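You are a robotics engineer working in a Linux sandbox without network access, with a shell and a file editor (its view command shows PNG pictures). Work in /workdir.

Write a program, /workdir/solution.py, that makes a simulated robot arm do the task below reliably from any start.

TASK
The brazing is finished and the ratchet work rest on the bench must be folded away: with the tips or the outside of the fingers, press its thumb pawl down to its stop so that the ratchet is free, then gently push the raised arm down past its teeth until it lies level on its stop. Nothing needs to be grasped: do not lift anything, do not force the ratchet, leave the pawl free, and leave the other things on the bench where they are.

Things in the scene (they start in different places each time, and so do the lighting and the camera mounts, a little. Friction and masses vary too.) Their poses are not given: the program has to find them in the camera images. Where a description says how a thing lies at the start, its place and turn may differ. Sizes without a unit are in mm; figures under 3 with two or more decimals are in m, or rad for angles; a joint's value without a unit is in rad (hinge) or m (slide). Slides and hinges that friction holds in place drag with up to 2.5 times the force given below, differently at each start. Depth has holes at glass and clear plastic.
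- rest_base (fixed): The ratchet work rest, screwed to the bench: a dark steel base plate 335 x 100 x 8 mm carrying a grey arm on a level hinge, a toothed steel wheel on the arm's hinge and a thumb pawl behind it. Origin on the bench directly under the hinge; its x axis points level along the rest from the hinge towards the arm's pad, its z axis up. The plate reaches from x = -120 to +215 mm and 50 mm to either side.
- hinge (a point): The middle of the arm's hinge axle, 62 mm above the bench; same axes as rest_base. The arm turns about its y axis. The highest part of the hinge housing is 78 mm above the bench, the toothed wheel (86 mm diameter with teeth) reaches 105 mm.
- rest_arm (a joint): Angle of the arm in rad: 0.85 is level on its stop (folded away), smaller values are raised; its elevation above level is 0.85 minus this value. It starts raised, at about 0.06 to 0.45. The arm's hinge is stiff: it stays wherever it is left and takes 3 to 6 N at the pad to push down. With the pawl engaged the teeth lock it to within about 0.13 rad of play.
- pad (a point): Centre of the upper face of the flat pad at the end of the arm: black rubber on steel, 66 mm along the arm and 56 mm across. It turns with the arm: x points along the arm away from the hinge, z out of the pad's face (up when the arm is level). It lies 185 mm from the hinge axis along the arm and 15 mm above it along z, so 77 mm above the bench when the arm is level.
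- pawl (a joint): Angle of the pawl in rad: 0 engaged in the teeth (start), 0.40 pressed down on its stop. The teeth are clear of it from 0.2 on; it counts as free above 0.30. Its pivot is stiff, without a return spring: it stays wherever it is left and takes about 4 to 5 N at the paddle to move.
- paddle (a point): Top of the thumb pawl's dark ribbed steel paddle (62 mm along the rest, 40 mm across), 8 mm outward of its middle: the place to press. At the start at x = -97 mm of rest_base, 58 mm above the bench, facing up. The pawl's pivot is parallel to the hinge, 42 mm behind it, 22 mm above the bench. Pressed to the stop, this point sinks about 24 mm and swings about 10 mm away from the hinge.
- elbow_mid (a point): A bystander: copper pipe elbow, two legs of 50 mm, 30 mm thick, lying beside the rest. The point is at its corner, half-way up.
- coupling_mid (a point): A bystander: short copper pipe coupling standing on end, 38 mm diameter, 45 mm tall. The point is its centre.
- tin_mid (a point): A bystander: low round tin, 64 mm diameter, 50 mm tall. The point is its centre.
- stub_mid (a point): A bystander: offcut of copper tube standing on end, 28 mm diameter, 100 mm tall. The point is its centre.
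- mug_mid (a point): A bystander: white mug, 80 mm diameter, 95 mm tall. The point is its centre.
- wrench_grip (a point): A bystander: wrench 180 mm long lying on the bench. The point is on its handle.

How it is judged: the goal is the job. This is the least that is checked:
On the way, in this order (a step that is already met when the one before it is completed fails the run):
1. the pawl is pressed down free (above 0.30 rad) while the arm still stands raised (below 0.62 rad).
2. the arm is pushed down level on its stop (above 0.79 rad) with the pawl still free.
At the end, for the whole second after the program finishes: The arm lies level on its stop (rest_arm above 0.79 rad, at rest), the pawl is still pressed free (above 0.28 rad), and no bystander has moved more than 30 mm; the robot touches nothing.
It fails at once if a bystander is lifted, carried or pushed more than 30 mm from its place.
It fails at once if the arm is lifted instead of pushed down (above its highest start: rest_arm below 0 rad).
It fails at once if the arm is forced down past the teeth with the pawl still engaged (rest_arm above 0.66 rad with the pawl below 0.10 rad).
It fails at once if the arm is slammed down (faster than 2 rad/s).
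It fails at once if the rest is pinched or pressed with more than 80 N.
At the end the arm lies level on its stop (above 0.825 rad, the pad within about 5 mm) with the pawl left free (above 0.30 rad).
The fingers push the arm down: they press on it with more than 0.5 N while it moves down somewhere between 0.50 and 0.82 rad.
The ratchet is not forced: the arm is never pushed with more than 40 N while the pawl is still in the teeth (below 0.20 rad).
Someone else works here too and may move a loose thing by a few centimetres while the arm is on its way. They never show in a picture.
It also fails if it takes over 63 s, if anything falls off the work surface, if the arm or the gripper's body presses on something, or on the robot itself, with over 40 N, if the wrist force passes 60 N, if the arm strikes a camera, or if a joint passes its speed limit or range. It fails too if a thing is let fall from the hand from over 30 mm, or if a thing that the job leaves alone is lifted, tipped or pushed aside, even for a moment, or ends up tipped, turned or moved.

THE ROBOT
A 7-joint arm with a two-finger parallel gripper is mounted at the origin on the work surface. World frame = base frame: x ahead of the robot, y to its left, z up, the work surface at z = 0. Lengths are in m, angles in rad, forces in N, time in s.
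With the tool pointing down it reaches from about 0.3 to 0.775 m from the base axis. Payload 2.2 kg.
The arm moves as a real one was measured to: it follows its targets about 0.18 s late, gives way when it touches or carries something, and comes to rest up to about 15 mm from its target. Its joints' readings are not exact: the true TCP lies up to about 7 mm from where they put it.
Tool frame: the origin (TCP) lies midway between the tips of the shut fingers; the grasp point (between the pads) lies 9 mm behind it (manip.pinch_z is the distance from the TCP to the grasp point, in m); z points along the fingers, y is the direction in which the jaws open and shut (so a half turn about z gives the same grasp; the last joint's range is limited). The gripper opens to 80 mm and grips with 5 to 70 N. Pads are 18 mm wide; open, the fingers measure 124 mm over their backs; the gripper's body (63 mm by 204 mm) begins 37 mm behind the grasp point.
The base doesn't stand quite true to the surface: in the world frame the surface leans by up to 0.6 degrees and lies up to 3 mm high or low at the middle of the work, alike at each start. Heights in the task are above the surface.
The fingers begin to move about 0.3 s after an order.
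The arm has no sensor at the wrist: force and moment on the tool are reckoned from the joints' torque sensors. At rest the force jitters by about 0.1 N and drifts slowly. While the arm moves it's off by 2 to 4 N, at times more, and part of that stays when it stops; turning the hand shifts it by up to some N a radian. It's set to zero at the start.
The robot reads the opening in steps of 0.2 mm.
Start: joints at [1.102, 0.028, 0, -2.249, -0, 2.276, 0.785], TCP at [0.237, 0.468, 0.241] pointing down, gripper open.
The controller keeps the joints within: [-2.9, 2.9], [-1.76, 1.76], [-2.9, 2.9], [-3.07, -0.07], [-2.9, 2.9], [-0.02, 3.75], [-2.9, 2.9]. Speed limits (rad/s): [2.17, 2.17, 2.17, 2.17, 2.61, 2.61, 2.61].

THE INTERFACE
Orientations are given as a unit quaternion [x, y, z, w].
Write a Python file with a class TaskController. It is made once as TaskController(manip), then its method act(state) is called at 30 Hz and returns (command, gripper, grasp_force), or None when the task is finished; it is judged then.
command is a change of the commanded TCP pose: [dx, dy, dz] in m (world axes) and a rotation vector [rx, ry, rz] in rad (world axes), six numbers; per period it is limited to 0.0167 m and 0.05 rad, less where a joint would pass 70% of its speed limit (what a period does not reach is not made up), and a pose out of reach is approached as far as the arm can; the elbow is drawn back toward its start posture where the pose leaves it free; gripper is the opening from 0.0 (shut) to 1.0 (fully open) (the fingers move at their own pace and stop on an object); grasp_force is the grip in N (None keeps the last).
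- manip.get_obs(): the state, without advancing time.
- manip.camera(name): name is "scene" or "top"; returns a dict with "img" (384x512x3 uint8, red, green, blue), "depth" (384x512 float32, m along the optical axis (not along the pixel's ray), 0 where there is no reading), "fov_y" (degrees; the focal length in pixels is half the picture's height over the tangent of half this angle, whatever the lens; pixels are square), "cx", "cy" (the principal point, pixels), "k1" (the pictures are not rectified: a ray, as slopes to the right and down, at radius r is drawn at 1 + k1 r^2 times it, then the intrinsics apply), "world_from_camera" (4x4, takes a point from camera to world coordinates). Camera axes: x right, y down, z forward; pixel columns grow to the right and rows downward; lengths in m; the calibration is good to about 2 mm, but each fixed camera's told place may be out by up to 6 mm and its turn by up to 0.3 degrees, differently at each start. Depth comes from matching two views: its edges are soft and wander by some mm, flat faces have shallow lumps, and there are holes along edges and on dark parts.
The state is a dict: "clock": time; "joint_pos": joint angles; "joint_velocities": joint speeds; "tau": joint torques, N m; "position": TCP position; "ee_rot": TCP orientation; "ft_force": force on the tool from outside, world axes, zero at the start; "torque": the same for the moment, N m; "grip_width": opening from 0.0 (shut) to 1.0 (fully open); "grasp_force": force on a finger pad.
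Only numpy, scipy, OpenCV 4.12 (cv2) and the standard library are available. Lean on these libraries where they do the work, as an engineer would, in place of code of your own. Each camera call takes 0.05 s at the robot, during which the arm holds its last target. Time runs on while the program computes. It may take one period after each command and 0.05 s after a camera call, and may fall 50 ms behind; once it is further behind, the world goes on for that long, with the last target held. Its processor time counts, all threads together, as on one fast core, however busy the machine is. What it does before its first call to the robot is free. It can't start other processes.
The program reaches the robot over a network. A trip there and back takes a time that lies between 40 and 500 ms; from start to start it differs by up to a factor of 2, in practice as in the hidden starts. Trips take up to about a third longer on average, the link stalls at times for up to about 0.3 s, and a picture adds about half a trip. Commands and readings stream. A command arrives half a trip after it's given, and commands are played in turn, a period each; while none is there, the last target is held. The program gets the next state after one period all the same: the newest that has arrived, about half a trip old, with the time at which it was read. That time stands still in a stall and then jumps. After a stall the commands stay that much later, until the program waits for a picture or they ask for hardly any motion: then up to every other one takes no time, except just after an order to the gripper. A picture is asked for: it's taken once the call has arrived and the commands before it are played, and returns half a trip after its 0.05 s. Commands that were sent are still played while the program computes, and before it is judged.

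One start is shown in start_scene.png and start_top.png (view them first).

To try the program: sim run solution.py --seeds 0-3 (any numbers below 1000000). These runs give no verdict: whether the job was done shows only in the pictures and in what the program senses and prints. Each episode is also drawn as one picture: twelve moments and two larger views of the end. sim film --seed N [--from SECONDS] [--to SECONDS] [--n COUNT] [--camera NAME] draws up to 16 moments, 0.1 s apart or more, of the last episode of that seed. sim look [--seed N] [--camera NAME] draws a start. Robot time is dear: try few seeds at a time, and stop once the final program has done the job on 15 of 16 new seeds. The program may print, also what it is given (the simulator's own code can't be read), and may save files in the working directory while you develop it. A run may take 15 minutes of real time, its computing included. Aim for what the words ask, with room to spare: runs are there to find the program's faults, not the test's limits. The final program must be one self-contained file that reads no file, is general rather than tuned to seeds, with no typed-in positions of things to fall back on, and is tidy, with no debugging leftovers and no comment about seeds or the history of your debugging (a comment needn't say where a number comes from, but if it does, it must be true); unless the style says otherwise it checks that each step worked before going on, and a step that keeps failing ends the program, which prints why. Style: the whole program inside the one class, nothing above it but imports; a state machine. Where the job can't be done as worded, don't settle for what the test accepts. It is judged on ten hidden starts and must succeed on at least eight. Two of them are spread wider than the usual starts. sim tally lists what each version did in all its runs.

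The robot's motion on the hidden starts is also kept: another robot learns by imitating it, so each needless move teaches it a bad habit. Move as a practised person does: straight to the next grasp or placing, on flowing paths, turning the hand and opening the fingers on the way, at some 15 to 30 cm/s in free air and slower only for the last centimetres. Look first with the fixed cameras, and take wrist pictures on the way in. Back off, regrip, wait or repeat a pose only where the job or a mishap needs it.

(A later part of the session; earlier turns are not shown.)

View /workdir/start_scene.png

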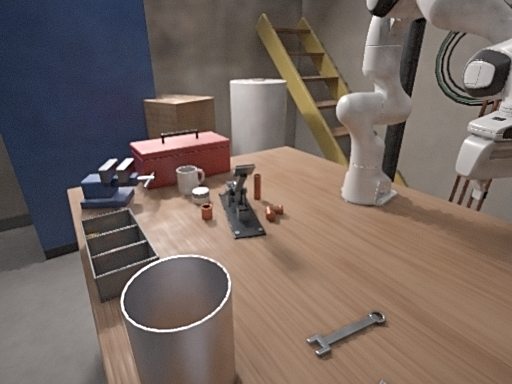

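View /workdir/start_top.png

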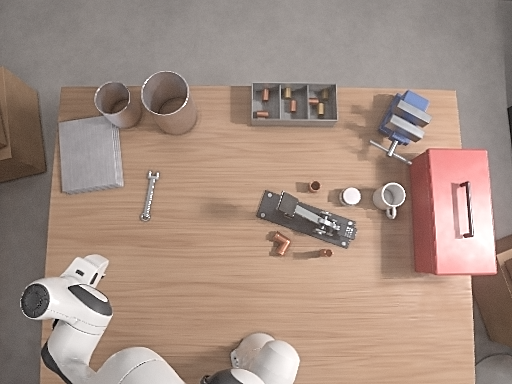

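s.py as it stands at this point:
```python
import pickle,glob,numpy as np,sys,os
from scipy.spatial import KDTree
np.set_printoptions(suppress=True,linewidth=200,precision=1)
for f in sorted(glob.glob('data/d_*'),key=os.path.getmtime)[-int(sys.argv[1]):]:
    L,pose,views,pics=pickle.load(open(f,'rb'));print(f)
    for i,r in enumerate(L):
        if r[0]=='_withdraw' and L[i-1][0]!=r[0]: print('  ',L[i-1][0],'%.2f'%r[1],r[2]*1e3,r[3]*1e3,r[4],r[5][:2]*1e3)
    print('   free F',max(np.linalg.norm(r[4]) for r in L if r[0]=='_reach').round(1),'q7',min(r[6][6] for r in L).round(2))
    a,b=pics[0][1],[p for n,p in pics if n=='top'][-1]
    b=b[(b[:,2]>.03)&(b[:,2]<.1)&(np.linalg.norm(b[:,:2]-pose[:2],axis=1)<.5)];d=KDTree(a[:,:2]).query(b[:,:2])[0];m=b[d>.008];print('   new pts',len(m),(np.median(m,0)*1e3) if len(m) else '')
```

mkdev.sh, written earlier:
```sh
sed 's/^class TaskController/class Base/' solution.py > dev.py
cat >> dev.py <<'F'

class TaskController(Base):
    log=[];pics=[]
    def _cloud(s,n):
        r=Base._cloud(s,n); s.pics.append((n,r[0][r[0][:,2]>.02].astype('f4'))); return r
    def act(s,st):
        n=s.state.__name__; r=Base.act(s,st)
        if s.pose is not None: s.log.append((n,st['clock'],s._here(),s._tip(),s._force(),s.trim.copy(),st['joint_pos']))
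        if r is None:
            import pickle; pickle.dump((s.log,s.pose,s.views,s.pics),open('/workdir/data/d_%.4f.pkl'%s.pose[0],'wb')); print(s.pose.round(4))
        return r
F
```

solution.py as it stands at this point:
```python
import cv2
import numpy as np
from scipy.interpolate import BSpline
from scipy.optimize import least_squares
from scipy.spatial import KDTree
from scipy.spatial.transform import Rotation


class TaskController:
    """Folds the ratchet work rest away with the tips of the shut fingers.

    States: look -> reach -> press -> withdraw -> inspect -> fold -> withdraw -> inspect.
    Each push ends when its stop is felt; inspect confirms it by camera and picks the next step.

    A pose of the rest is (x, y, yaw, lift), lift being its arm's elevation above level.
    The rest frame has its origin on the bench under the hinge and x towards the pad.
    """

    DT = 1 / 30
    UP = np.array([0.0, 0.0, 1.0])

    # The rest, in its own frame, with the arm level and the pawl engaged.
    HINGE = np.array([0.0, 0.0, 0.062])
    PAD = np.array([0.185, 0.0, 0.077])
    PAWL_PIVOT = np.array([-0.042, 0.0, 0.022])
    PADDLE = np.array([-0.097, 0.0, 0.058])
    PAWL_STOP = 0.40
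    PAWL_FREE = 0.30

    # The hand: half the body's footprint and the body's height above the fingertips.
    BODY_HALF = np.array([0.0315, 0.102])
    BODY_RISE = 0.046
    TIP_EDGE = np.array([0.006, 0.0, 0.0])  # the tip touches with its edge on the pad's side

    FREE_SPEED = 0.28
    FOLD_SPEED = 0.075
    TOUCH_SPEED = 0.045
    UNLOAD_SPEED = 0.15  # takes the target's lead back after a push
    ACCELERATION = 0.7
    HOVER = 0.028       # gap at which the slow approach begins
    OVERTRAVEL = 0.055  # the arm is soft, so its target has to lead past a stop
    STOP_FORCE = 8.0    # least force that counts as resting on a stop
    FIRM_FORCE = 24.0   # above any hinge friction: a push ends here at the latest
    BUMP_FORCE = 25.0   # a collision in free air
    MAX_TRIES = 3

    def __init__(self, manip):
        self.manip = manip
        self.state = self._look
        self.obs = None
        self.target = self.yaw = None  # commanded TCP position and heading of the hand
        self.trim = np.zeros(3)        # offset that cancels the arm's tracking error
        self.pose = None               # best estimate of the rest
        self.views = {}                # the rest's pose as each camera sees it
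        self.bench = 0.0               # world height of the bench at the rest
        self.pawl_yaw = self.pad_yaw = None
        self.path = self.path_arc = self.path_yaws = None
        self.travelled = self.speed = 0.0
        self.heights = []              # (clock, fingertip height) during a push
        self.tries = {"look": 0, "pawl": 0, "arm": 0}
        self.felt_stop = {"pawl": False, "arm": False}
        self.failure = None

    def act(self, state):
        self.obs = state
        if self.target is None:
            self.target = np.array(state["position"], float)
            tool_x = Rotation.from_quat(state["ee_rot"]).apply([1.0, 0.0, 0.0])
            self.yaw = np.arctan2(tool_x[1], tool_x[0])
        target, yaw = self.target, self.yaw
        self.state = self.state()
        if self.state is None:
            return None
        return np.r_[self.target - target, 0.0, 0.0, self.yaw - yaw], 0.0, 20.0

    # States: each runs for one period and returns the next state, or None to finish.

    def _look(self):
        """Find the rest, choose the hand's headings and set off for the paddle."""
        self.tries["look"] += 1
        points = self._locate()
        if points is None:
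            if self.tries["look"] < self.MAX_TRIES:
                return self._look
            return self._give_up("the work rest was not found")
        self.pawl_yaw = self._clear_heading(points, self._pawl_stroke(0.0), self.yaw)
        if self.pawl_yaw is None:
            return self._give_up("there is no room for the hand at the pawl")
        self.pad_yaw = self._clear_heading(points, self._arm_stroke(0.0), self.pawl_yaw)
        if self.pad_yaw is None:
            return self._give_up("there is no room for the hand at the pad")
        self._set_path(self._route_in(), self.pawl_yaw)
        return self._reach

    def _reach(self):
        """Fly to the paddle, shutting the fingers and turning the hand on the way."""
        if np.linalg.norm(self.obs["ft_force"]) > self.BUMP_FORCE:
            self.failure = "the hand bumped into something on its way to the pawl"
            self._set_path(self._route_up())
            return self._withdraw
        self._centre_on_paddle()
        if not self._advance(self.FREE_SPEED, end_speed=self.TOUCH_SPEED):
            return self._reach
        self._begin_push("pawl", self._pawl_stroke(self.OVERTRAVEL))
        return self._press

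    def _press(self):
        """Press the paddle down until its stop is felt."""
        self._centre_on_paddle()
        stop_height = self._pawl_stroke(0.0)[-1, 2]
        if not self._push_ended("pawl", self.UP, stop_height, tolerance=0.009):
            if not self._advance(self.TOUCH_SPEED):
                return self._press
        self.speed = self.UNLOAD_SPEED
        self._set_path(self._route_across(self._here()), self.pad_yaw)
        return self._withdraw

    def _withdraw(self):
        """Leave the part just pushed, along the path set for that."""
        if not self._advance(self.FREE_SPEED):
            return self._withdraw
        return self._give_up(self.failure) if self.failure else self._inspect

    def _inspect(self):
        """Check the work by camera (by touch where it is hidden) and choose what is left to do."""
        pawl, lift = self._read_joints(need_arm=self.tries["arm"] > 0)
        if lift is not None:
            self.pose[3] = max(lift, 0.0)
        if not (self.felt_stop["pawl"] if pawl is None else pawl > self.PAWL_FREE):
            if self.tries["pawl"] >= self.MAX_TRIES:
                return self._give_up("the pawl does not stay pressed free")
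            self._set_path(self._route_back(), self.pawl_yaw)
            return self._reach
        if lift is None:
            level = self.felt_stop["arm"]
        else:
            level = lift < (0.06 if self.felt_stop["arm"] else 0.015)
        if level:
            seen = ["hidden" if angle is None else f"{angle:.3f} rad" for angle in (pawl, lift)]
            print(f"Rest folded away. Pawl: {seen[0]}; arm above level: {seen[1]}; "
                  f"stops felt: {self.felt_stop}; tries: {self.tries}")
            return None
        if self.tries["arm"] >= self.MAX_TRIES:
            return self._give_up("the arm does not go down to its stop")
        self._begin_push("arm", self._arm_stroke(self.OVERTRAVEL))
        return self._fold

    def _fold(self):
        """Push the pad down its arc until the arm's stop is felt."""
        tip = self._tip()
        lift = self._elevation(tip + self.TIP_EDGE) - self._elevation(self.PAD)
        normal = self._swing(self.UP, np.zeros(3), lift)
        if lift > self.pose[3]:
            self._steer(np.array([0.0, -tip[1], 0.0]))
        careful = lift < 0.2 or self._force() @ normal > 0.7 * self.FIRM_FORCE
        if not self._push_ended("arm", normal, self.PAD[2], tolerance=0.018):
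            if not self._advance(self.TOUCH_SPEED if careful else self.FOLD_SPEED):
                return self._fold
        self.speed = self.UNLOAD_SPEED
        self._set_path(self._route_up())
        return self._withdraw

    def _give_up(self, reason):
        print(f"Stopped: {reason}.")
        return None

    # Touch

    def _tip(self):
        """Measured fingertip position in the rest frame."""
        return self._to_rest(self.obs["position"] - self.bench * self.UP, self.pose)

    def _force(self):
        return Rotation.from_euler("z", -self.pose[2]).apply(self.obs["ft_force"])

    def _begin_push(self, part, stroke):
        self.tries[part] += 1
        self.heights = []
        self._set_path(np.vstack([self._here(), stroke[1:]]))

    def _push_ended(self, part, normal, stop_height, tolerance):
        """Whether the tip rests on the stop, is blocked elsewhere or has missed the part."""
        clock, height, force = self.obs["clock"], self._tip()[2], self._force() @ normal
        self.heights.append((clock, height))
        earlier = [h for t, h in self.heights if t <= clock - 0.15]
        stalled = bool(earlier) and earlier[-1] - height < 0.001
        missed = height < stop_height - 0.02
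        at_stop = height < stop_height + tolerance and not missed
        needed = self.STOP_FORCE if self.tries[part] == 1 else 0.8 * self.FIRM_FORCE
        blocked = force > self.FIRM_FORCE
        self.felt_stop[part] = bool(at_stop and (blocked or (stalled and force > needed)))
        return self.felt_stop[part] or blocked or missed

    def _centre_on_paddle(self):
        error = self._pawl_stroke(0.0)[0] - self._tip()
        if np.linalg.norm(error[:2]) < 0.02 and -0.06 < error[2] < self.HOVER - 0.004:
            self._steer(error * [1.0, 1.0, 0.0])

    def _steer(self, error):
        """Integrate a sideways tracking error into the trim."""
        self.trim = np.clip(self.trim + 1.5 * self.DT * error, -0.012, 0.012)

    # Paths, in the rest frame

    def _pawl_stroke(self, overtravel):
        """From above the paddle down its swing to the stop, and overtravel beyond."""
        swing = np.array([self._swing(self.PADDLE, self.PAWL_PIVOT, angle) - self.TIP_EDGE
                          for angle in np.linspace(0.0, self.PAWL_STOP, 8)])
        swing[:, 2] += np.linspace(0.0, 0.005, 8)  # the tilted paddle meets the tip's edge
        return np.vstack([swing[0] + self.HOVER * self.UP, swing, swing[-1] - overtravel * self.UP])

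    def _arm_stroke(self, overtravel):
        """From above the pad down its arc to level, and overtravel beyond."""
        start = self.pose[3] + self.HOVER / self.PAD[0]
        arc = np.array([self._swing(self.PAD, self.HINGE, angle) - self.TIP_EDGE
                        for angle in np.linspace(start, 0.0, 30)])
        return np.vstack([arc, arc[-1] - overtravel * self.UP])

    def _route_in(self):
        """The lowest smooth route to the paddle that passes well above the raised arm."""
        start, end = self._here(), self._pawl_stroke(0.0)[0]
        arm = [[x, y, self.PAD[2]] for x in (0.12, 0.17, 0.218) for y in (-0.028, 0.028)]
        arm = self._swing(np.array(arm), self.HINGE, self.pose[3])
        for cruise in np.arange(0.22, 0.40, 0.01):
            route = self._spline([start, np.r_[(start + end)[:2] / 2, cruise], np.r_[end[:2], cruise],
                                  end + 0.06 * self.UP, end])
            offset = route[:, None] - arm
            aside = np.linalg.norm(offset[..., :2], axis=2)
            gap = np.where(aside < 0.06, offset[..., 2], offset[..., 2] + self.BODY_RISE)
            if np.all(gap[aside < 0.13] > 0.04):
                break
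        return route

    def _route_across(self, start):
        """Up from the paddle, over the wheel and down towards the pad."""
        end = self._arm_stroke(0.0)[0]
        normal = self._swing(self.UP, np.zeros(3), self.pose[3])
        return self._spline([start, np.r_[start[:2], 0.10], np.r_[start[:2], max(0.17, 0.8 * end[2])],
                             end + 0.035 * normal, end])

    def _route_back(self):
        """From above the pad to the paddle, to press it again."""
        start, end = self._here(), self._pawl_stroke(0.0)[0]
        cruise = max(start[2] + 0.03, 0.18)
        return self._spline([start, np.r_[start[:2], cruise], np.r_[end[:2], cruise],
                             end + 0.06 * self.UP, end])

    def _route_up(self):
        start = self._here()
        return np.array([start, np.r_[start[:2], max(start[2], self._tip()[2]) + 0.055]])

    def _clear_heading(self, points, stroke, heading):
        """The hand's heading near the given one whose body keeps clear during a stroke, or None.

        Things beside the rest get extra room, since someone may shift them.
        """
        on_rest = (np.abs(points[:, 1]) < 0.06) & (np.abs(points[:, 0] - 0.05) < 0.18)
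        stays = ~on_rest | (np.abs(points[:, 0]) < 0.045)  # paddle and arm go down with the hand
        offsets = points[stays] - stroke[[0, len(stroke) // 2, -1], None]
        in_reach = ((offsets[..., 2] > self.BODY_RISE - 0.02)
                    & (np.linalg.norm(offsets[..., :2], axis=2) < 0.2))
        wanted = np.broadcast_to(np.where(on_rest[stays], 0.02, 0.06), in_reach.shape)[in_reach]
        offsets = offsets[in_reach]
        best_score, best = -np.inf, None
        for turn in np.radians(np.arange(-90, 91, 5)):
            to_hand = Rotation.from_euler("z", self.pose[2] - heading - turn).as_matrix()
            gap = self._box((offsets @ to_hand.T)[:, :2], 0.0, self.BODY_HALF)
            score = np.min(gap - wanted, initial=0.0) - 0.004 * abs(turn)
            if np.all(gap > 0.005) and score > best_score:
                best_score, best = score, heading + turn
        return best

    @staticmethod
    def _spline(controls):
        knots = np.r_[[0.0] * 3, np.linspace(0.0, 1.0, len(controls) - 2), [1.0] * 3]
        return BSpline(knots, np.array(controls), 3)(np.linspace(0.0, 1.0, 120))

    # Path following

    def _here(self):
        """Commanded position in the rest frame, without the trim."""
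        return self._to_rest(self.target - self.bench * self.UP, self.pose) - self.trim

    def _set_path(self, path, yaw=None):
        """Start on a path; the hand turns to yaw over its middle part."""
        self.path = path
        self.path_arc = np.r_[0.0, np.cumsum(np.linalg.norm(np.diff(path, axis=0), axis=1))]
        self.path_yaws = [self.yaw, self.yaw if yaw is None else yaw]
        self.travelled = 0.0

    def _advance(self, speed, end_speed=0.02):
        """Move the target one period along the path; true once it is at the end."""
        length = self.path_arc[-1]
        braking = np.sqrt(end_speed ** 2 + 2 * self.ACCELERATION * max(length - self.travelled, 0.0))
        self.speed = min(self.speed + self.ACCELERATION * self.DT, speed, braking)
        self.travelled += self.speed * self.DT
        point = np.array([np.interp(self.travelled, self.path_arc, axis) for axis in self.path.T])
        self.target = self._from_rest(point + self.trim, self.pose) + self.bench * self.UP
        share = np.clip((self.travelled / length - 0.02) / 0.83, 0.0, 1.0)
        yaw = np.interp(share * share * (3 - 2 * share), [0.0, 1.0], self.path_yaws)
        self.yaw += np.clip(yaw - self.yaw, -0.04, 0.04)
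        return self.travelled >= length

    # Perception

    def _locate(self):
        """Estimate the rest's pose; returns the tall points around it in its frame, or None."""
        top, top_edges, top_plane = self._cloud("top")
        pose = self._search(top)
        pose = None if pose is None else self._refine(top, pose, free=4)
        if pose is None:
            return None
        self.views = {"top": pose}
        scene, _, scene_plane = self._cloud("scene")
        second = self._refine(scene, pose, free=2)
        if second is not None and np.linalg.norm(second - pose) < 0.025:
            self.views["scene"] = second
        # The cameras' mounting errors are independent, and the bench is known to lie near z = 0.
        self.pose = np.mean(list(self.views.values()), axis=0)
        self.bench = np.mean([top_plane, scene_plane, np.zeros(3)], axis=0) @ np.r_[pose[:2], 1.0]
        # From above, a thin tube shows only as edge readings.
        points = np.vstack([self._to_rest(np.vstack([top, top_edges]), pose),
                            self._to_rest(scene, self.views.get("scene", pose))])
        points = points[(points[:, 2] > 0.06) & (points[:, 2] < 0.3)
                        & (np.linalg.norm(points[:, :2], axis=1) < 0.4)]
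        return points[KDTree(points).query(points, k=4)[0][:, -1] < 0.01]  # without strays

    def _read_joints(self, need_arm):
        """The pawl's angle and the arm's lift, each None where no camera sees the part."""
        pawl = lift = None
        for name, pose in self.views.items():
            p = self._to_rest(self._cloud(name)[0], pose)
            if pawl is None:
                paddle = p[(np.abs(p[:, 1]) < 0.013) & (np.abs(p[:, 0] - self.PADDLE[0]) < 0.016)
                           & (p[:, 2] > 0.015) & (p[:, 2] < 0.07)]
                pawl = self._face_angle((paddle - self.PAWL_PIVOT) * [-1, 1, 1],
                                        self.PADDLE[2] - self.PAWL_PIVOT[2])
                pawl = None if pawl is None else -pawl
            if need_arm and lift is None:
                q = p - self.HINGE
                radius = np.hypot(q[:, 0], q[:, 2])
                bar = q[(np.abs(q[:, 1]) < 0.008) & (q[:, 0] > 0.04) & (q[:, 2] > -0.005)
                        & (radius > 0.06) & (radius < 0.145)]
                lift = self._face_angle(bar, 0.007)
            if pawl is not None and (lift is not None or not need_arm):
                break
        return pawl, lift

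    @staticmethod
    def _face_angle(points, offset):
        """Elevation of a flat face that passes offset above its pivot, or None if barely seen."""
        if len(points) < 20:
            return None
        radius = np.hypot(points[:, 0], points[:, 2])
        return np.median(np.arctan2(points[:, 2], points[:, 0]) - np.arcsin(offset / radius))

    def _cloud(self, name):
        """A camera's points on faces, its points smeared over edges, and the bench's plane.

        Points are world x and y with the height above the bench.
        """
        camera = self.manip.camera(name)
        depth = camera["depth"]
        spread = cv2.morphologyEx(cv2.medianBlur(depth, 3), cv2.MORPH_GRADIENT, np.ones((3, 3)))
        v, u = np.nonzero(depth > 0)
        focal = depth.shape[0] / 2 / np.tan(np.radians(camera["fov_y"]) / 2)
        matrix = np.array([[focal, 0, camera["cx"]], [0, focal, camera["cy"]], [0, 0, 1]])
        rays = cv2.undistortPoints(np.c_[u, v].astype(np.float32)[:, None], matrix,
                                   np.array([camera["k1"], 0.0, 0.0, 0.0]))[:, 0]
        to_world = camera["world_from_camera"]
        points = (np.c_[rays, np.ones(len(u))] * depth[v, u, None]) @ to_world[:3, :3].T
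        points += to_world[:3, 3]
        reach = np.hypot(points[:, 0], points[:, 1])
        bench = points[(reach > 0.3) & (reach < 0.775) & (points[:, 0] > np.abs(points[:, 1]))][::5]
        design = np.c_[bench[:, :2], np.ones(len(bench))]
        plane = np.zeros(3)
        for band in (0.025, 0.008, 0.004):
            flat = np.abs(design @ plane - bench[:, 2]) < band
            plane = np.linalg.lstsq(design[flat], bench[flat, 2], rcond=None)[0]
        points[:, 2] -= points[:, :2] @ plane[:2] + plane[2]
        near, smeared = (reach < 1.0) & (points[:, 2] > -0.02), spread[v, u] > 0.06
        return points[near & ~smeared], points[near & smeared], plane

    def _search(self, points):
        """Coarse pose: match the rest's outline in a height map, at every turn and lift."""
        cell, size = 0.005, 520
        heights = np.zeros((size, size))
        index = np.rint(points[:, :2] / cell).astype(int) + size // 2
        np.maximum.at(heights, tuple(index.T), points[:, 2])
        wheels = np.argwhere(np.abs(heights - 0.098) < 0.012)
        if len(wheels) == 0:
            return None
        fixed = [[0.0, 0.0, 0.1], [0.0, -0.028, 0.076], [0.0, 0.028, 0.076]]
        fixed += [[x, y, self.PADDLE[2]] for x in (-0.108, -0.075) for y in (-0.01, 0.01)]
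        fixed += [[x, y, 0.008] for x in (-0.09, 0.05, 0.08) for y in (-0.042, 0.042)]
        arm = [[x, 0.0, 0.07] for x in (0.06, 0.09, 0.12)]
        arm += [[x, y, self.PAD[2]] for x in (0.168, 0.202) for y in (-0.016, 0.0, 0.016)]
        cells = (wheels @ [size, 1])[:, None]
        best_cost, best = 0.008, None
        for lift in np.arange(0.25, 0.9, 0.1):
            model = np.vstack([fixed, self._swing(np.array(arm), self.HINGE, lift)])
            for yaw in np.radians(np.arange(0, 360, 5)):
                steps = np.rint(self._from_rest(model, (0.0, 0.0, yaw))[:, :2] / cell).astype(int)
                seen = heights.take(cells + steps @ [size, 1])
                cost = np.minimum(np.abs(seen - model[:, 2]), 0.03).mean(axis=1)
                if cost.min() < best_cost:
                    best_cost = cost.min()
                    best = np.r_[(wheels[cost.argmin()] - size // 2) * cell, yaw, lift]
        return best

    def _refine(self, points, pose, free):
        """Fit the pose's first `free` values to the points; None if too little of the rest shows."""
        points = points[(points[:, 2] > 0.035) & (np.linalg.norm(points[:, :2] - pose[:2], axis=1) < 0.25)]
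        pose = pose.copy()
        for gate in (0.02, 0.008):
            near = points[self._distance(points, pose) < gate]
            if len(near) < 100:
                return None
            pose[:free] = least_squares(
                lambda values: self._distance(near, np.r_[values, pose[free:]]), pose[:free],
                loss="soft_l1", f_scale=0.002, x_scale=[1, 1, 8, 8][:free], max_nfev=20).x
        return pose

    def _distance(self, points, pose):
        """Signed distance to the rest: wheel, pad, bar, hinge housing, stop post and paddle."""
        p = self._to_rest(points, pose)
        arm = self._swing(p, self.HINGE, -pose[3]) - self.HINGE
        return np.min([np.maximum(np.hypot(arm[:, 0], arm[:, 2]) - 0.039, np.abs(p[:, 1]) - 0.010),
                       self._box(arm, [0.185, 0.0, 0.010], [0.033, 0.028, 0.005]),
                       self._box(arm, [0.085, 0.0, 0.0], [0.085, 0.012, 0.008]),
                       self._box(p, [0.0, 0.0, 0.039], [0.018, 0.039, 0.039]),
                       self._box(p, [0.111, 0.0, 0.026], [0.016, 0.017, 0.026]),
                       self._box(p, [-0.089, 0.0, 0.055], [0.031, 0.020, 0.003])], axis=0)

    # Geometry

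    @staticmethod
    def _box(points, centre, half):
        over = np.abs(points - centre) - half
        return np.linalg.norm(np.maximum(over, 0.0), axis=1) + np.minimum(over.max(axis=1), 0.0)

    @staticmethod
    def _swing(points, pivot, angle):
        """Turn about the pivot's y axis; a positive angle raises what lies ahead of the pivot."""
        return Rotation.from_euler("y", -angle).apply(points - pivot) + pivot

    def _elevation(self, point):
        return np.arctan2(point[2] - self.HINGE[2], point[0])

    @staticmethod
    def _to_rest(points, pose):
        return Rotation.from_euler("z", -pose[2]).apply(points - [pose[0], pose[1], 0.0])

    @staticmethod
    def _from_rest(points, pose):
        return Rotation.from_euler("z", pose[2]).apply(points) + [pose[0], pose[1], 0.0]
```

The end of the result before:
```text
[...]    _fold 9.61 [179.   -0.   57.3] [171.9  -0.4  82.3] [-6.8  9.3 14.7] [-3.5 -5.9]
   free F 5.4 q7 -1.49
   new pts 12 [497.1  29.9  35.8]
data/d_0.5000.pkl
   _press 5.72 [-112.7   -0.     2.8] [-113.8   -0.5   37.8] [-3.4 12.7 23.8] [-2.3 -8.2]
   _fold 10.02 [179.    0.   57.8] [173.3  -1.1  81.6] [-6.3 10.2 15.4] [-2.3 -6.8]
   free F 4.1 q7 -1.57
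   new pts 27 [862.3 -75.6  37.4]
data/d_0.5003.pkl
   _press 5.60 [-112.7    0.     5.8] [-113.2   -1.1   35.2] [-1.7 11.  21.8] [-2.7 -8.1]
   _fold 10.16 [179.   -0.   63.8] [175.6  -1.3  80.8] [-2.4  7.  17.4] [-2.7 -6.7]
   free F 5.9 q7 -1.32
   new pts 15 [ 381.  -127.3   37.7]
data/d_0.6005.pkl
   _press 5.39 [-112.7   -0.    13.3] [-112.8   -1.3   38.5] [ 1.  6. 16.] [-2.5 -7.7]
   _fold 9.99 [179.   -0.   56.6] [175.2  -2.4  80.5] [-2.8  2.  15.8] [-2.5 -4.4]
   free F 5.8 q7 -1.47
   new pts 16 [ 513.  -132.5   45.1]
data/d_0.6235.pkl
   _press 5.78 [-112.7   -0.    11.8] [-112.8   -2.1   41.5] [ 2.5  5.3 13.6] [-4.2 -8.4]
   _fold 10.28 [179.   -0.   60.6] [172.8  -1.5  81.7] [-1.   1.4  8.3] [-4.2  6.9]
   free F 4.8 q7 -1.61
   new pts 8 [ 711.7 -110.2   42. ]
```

```bash
cd /workdir; python - <<'E'
import pickle,numpy as np
np.set_printoptions(suppress=True,linewidth=200,precision=1)
for f in ('0.4853','0.5000'):
    L=pickle.load(open(f'data/d_{f}.pkl','rb'))[0];print(f)
    k=[i for i,r in enumerate(L) if r[0]=='_press']
    for r in L[k[0]+20:k[-1]+22:2]: print(r[0],'%.2f'%r[1],r[2]*1e3,r[3]*1e3,r[4])
E
sim film --seed 6 --from 3.8 --to 6.6 --n 8 --camera scene
```

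View /workdir/pics/film_19_6.png

```text
0.4853
_press 3.73 [-105.2   -0.    55.2] [-100.5    5.8   77.2] [1.3 5.9 1. ]
_press 3.81 [-106.8    0.    52.8] [-101.     4.8   75.9] [-0.1  5.   0.4]
_press 3.88 [-108.4   -0.    50.2] [-101.5    4.    74.3] [ 0.6  5.8 -0.5]
_press 3.93 [-109.7    0.    47.5] [-101.9    3.3   72.6] [ 2.5  4.4 -0.5]
_press 4.01 [-110.9    0.    44.7] [-102.2    2.5   69.8] [ 1.3  5.1 -0.2]
_press 4.07 [-111.8    0.    41.9] [-102.4    1.9   67.3] [0.9 3.8 1.7]
_press 4.14 [-112.6    0.    39. ] [-103.     1.2   64. ] [0.7 4.4 1.7]
_press 4.21 [-112.7    0.    36. ] [-104.1    0.6   61.1] [0.5 3.6 0.8]
_press 4.28 [-112.7    0.    33. ] [-105.5    0.2   58.4] [2.4 9.3 7.9]
_press 4.34 [-112.7    0.    30. ] [-106.     0.2   57.7] [2.9 8.4 7.7]
_press 4.41 [-112.7    0.    27. ] [-106.2    0.3   57.3] [3.2 8.1 7. ]
_press 4.47 [-112.7    0.    24. ] [-106.5    0.2   56.8] [1.6 8.9 6.5]
_press 4.55 [-112.7    0.    21. ] [-107.2    0.3   55.5] [2.5 8.4 8.5]
_press 4.61 [-112.7    0.    18. ] [-107.9    0.3   54. ] [0.9 9.7 9.3]
_press 4.67 [-112.7    0.    15. ] [-108.8    0.3   52.1] [1.2 8.8 9.2]
_press 4.75 [-112.7    0.    12. ] [-110.2    0.3   48.8] [ 0.9 10.3  8.8]
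_press 4.81 [-112.7    0.     9. ] [-111.1    0.3   46.4] [1.6 9.4 8.3]
_press 4.88 [-112.7    0.     6. ] [-112.1    0.3   43.4] [2.  9.1 8. ]
_press 4.95 [-112.7    0.     3. ] [-113.1    0.3   40. ] [0.4 8.8 9.1]
_press 5.02 [-112.7    0.     0. ] [-113.8    0.3   36.9] [ 0.6 10.3  9.2]
_press 5.08 [-112.7    0.    -3. ] [-114.3    0.2   34.3] [ 2.1 12.3 19.3]
_press 5.14 [-112.7    0.    -6. ] [-114.4   -0.2   34.1] [ 2.  15.3 17.4]
_press 5.20 [-112.7    0.    -9. ] [-114.3   -0.1   33.9] [ 1.  15.3 22.3]
_withdraw 5.28 [-112.7   -0.    -3.2] [-114.3   -0.1   33.8] [ 1.3 16.8 25.8]
_withdraw 5.35 [-112.7   -0.    10.7] [-114.3   -0.1   33.7] [ 2.1 18.9 28.7]
_withdraw 5.41 [-112.6    0.    27.7] [-114.3   -0.2   33.6] [ 2.7 19.5 30.4]
_withdraw 5.47 [-112.3    0.    46.3] [-114.3   -0.2   33.5] [ 2.5 20.4 33. ]
_withdraw 5.55 [-111.5    0.    65. ] [-114.4   -0.3   33.4] [ 2.3 21.7 35.4]
_withdraw 5.62 [-109.9   -0.    83.6] [-114.4   -0.3   33.3] [ 2.3 21.5 37.4]
_withdraw 5.67 [-106.8    0.   102. ] [-114.4   -0.4   33.5] [ 2.7 20.5 31.1]
_withdraw 5.74 [-101.     0.   119.7] [-114.5   -0.5   33.8] [ 2.6 18.4 21.9]
_withdraw 5.82 [-91.5   0.  135.7] [-114.5   -0.4   34.7] [-0.6 11.7  6.3]
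_withdraw 5.88 [-78.3   0.  148.8] [-114.7   -1.5   36.1] [ 1.3  4.3 -0.9]
_withdraw 5.94 [-62.6   0.  159. ] [-114.7   -4.2   40.5] [ 1.2  5.3 -2.3]
0.5000
_press 4.33 [-105.2   -0.    55.2] [-102.     4.3   74.5] [-0.3  0.7  1.7]
_press 4.40 [-106.8   -0.    52.8] [-102.3    3.2   73. ] [-1.5 -0.5  0.5]
_press 4.47 [-108.4   -0.    50.2] [-102.6    2.4   71. ] [-2.5 -0.1  0.9]
_press 4.53 [-109.7    0.    47.5] [-102.7    1.7   68.9] [-2.2  0.1  0.6]
_press 4.60 [-110.9    0.    44.7] [-102.8    1.    65.7] [-1.9 -0.3 -0.5]
_press 4.67 [-111.8   -0.    41.9] [-103.4    0.5   62.7] [-1.8  1.3 -0.4]
_press 4.73 [-112.6   -0.    39. ] [-104.5    0.1   60. ] [-2.9  4.7  3. ]
_press 4.80 [-112.7   -0.    36. ] [-105.6    0.1   58.3] [-1.5  4.8  4.7]
_press 4.80 [-112.7   -0.    33. ] [-105.6    0.1   58.3] [-1.5  4.8  4.7]
_press 4.80 [-112.7   -0.    30. ] [-105.6    0.1   58.3] [-1.5  4.8  4.7]
_press 4.80 [-112.7   -0.    27. ] [-105.6    0.1   58.3] [-1.5  4.8  4.7]
_press 5.07 [-112.7   -0.    24. ] [-109.     0.1   52.1] [-1.5  2.8  4.3]
_press 5.12 [-112.7   -0.    21. ] [-109.8    0.1   50.4] [-1.2  3.7  5. ]
_press 5.20 [-112.7   -0.    18. ] [-110.8    0.1   48.1] [-2.9  3.5  4.6]
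_press 5.26 [-112.7   -0.    15. ] [-111.3    0.1   46.5] [-2.9  3.1  4.3]
_press 5.33 [-112.7   -0.    12. ] [-112.1    0.1   44.3] [-1.7  2.1  5.4]
_press 5.40 [-112.7   -0.     9. ] [-112.8    0.    42.1] [-1.9  2.1  5.3]
_press 5.47 [-112.7   -0.     6. ] [-113.5   -0.    39.5] [-1.6  2.1  6. ]
_press 5.53 [-112.7   -0.     3. ] [-113.7   -0.4   38. ] [-3.4 12.5 21.7]
_press 5.54 [-112.7   -0.     0. ] [-113.7   -0.5   38. ] [-3.6 12.8 19.1]
_press 5.54 [-112.7   -0.    -3. ] [-113.7   -0.5   38. ] [-3.6 12.8 19.1]
_withdraw 5.72 [-112.7   -0.     2.8] [-113.8   -0.5   37.8] [-3.4 12.7 23.8]
_withdraw 5.79 [-112.7   -0.    16.7] [-113.8   -0.5   37.6] [-3.6 14.2 26.1]
_withdraw 5.87 [-112.6   -0.    33.7] [-113.8   -0.6   37.5] [-2.9 15.  27.1]
_withdraw 5.92 [-112.2   -0.    52.3] [-113.8   -0.6   37.4] [-2.3 15.3 28.8]
_withdraw 5.99 [-111.3   -0.    71. ] [-113.9   -0.7   37.2] [-2.  16.1 31.4]
_withdraw 6.07 [-109.4   -0.    89.5] [-113.9   -0.7   37.1] [-1.9 17.3 33. ]
_withdraw 6.12 [-105.8   -0.   107.8] [-113.9   -0.8   37.3] [-1.4 16.4 28.4]
_withdraw 6.20 [-99.2  -0.  125.3] [-114.    -1.    37.7] [-1.3 15.  20.4]
_withdraw 6.26 [-88.8  -0.  140.7] [-114.    -1.    38.4] [-2.  10.7  7.9]
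_withdraw 6.33 [-75.   -0.  153.2] [-114.1   -1.9   39.8] [-1.8  1.2 -0.8]
_withdraw 6.38 [-59.2  -0.  163.2] [-113.8   -4.    42.9] [-0.1  2.8 -1.5]
picture: /workdir/pics/part_0_6.png
```

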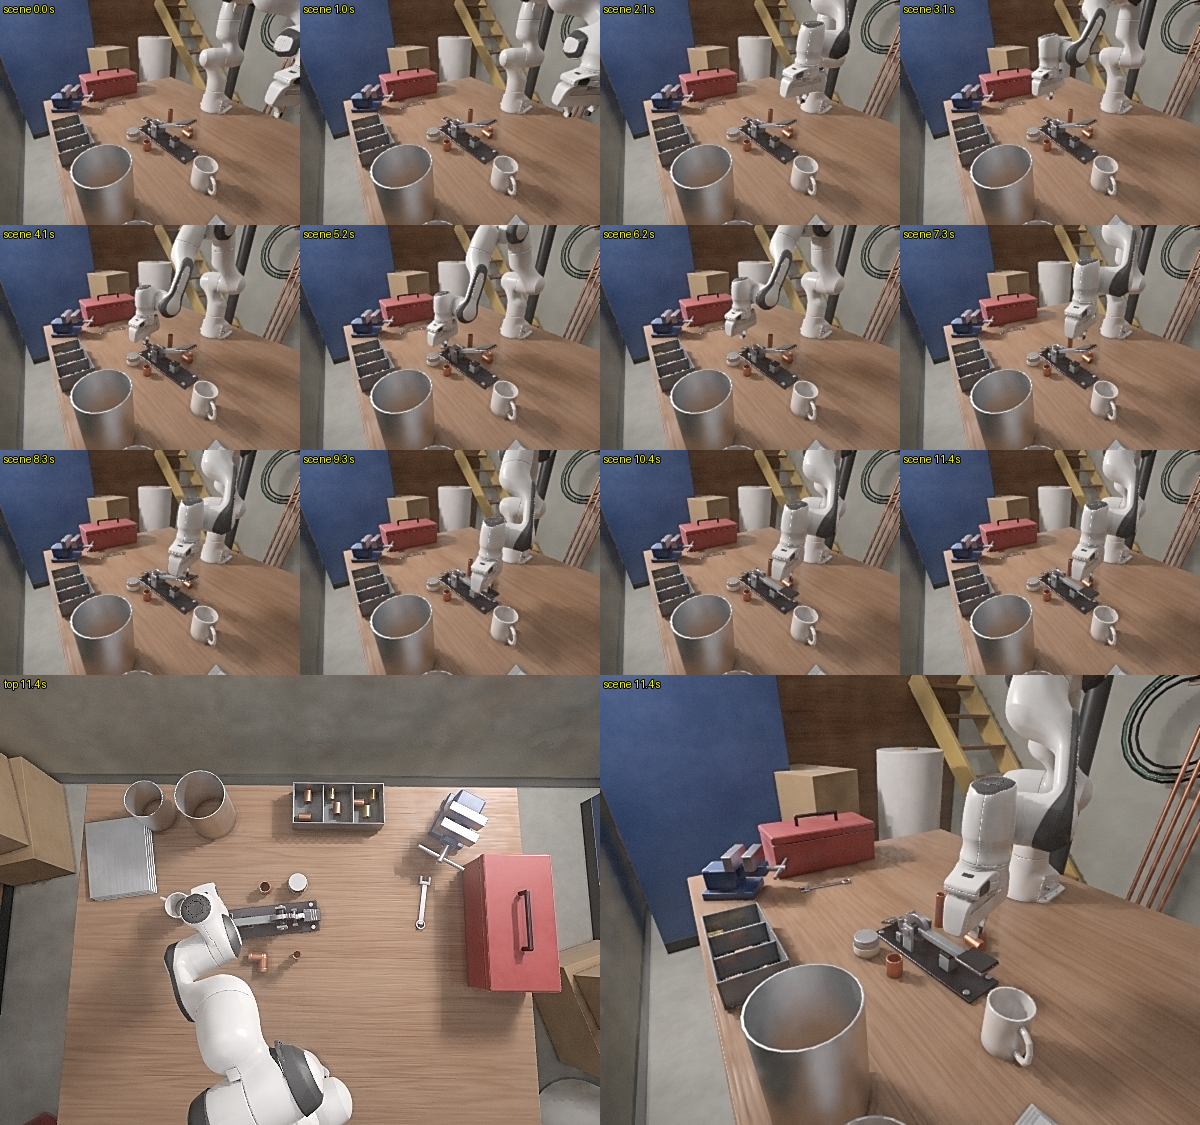

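```bash
cd /workdir; python - <<'E'
s=open('solution.py').read()
def R(a,b,n=1):
    global s
    assert s.count(a)==n,(a,s.count(a)); s=s.replace(a,b)
a=s.index("    def _push_ended");b=s.index("    def _centre_on_paddle")
s=s[:a]+'''    def _push(self, part, speed, normal, stop_height, tolerance):
        """Push for one period; true once on the stop, blocked elsewhere or past the part."""
        clock, height, force = self.obs["clock"], self._tip()[2], self._force() @ normal
        self.touch_log.append((clock, height, force))
        times, heights, forces = np.array(self.touch_log).T
        earlier = heights[times <= clock - 0.1]
        stalled = len(earlier) > 0 and earlier[-1] - height < 0.0007
        sliding = forces[(heights > height + 0.002) & (heights < height + 0.01)]
        rise = self.STOP_RISE * self.tries[part]
        resisted = len(sliding) > 0 and force > np.median(sliding) + rise
        blocked = force > self.FIRM_FORCE
        missed = height < stop_height - 0.02
        at_stop = height < stop_height + tolerance and not missed
        self.felt_stop[part] = bool(at_stop and (blocked or (stalled and resisted)))
        if self.felt_stop[part] or blocked or missed:
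            return True
        if height < stop_height + 0.014 or force > 0.7 * self.FIRM_FORCE:
            speed = self.CREEP_SPEED
        return self._advance(speed)

'''+s[b:]
R('''        if not self._push_ended("pawl", self.UP, stop_height, tolerance=0.009):
            if not self._advance(self.TOUCH_SPEED):
                return self._press
''','''        if not self._push("pawl", self.TOUCH_SPEED, self.UP, stop_height, tolerance=0.009):
            return self._press
''')
R('''        careful = lift < 0.2 or self._force() @ normal > 0.7 * self.FIRM_FORCE
        if not self._push_ended("arm", normal, self.PAD[2], tolerance=0.018):
            if not self._advance(self.TOUCH_SPEED if careful else self.FOLD_SPEED):
                return self._fold
''','''        speed = self.FOLD_SPEED if lift > 0.2 else self.TOUCH_SPEED
        if not self._push("arm", speed, normal, self.PAD[2], tolerance=0.018):
            return self._fold
''')
R("self.heights = []              # (clock, fingertip height) during a push","self.touch_log = []            # (clock, fingertip height, force) during a push")
R("self.heights = []","self.touch_log = []")
a=s.index("    UNLOAD_SPEED");b=s.index("    MAX_TRIES")
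s=s[:a]+'''    CREEP_SPEED = 0.02   # onto a stop: the target runs on while the news of it travels
    UNLOAD_SPEED = 0.15  # takes the target's lead back after a push
    ACCELERATION = 0.7
    HOVER = 0.028        # gap at which the slow approach begins
    OVERTRAVEL = 0.065   # the robot is soft, so its target has to lead past a stop
    STOP_RISE = 4.5      # rise over the sliding force that marks a stop; more on each retry
    FIRM_FORCE = 24.0    # above any hinge friction: a push ends here at the latest
    BUMP_FORCE = 25.0    # a collision in free air
'''+s[b:]
open('solution.py','w').write(s)
E
sh mkdev.sh; sim run dev.py --seeds 6,10,15,16 | grep -v drawn; python s.py 4
```

```text
seed 6: ran (11.37 s, 0.05 s of it while the program computed)
  peaks (forces smoothed over 0.04 s; joint_speed as a share of its limit): {'wrist_N': 26.58, 'joint_speed': 0.47}
  printed:
    Rest folded away. Pawl: 0.417 rad; arm above level: 0.001 rad; stops felt: {'pawl': True, 'arm': True}; tries: {'look': 1, 'pawl': 1, 'arm': 1}
    [4.8520e-01 5.9700e-02 1.7154e+00 1.1000e-03]
seed 10: ran (11.82 s, 0.06 s of it while the program computed)
  peaks (forces smoothed over 0.04 s; joint_speed as a share of its limit): {'wrist_N': 24.0, 'joint_speed': 0.42}
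  printed:
    Rest folded away. Pawl: 0.386 rad; arm above level: -0.020 rad; stops felt: {'pawl': True, 'arm': True}; tries: {'look': 1, 'pawl': 1, 'arm': 1}
    [ 0.5    -0.1626  1.0752  0.    ]
seed 15: ran (11.17 s, 0.07 s of it while the program computed)
  peaks (forces smoothed over 0.04 s; joint_speed as a share of its limit): {'wrist_N': 21.52, 'joint_speed': 0.43}
  printed:
    Rest folded away. Pawl: 0.425 rad; arm above level: 0.006 rad; stops felt: {'pawl': True, 'arm': True}; tries: {'look': 1, 'pawl': 1, 'arm': 1}
    [ 0.4992 -0.0263  0.9218  0.0061]
seed 16: ran (11.28 s, 0.05 s of it while the program computed)
  peaks (forces smoothed over 0.04 s; joint_speed as a share of its limit): {'wrist_N': 22.1, 'joint_speed': 0.35}
  printed:
    Rest folded away. Pawl: 0.374 rad; arm above level: 0.002 rad; stops felt: {'pawl': True, 'arm': True}; tries: {'look': 1, 'pawl': 1, 'arm': 1}
    [0.5306 0.0575 1.2671 0.0025]
4 run
data/d_0.4992.pkl
   _press 5.03 [-112.7    0.    25.8] [-114.5   -0.6   37. ] [-3.5  9.1 19.3] [ 0.7 -6.9]
   _fold 9.00 [179.   -0.   68.6] [173.3  -0.5  82.6] [-7.9  6.9 14. ] [ 0.7 -4.4]
   free F 4.7 q7 -1.19
   new pts 25 [ 18.5 -67.4  43.8]
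data/d_0.5306.pkl
   _press 4.88 [-112.7   -0.    21.8] [-112.8   -0.3   37.8] [-5.   9.  17.4] [ 1.  -7.4]
   _fold 9.22 [179.   -0.   61.7] [174.3  -1.3  84.5] [-4.5  4.3 12.3] [ 1.  -5.8]
   free F 3.9 q7 -0.71
   new pts 18 [574.7 -39.6  39.7]
data/d_0.5000.pkl
   _press 5.72 [-112.7   -0.    18.6] [-113.8   -0.4   38. ] [-3.   9.9 18.2] [-2.3 -8.2]
   _fold 9.87 [179.   0.  68.] [173.3  -1.2  81.7] [-5.6  8.2 13.6] [-2.3 -6.9]
   free F 4.1 q7 -1.57
   new pts 23 [852.8 -73.   39.4]
data/d_0.4852.pkl
   _press 5.20 [-112.7   -0.    12.3] [-114.4   -0.1   34.4] [ 1.4 16.1 20.6] [-3.1 -8.5]
   _fold 9.34 [179.   -0.   64.6] [175.2  -4.3  79.6] [-3.6 11.2 12.6] [-3.1 -4.4]
   free F 6.9 q7 -1.43
   new pts 18 [170.3 -25.6  38.2]
```

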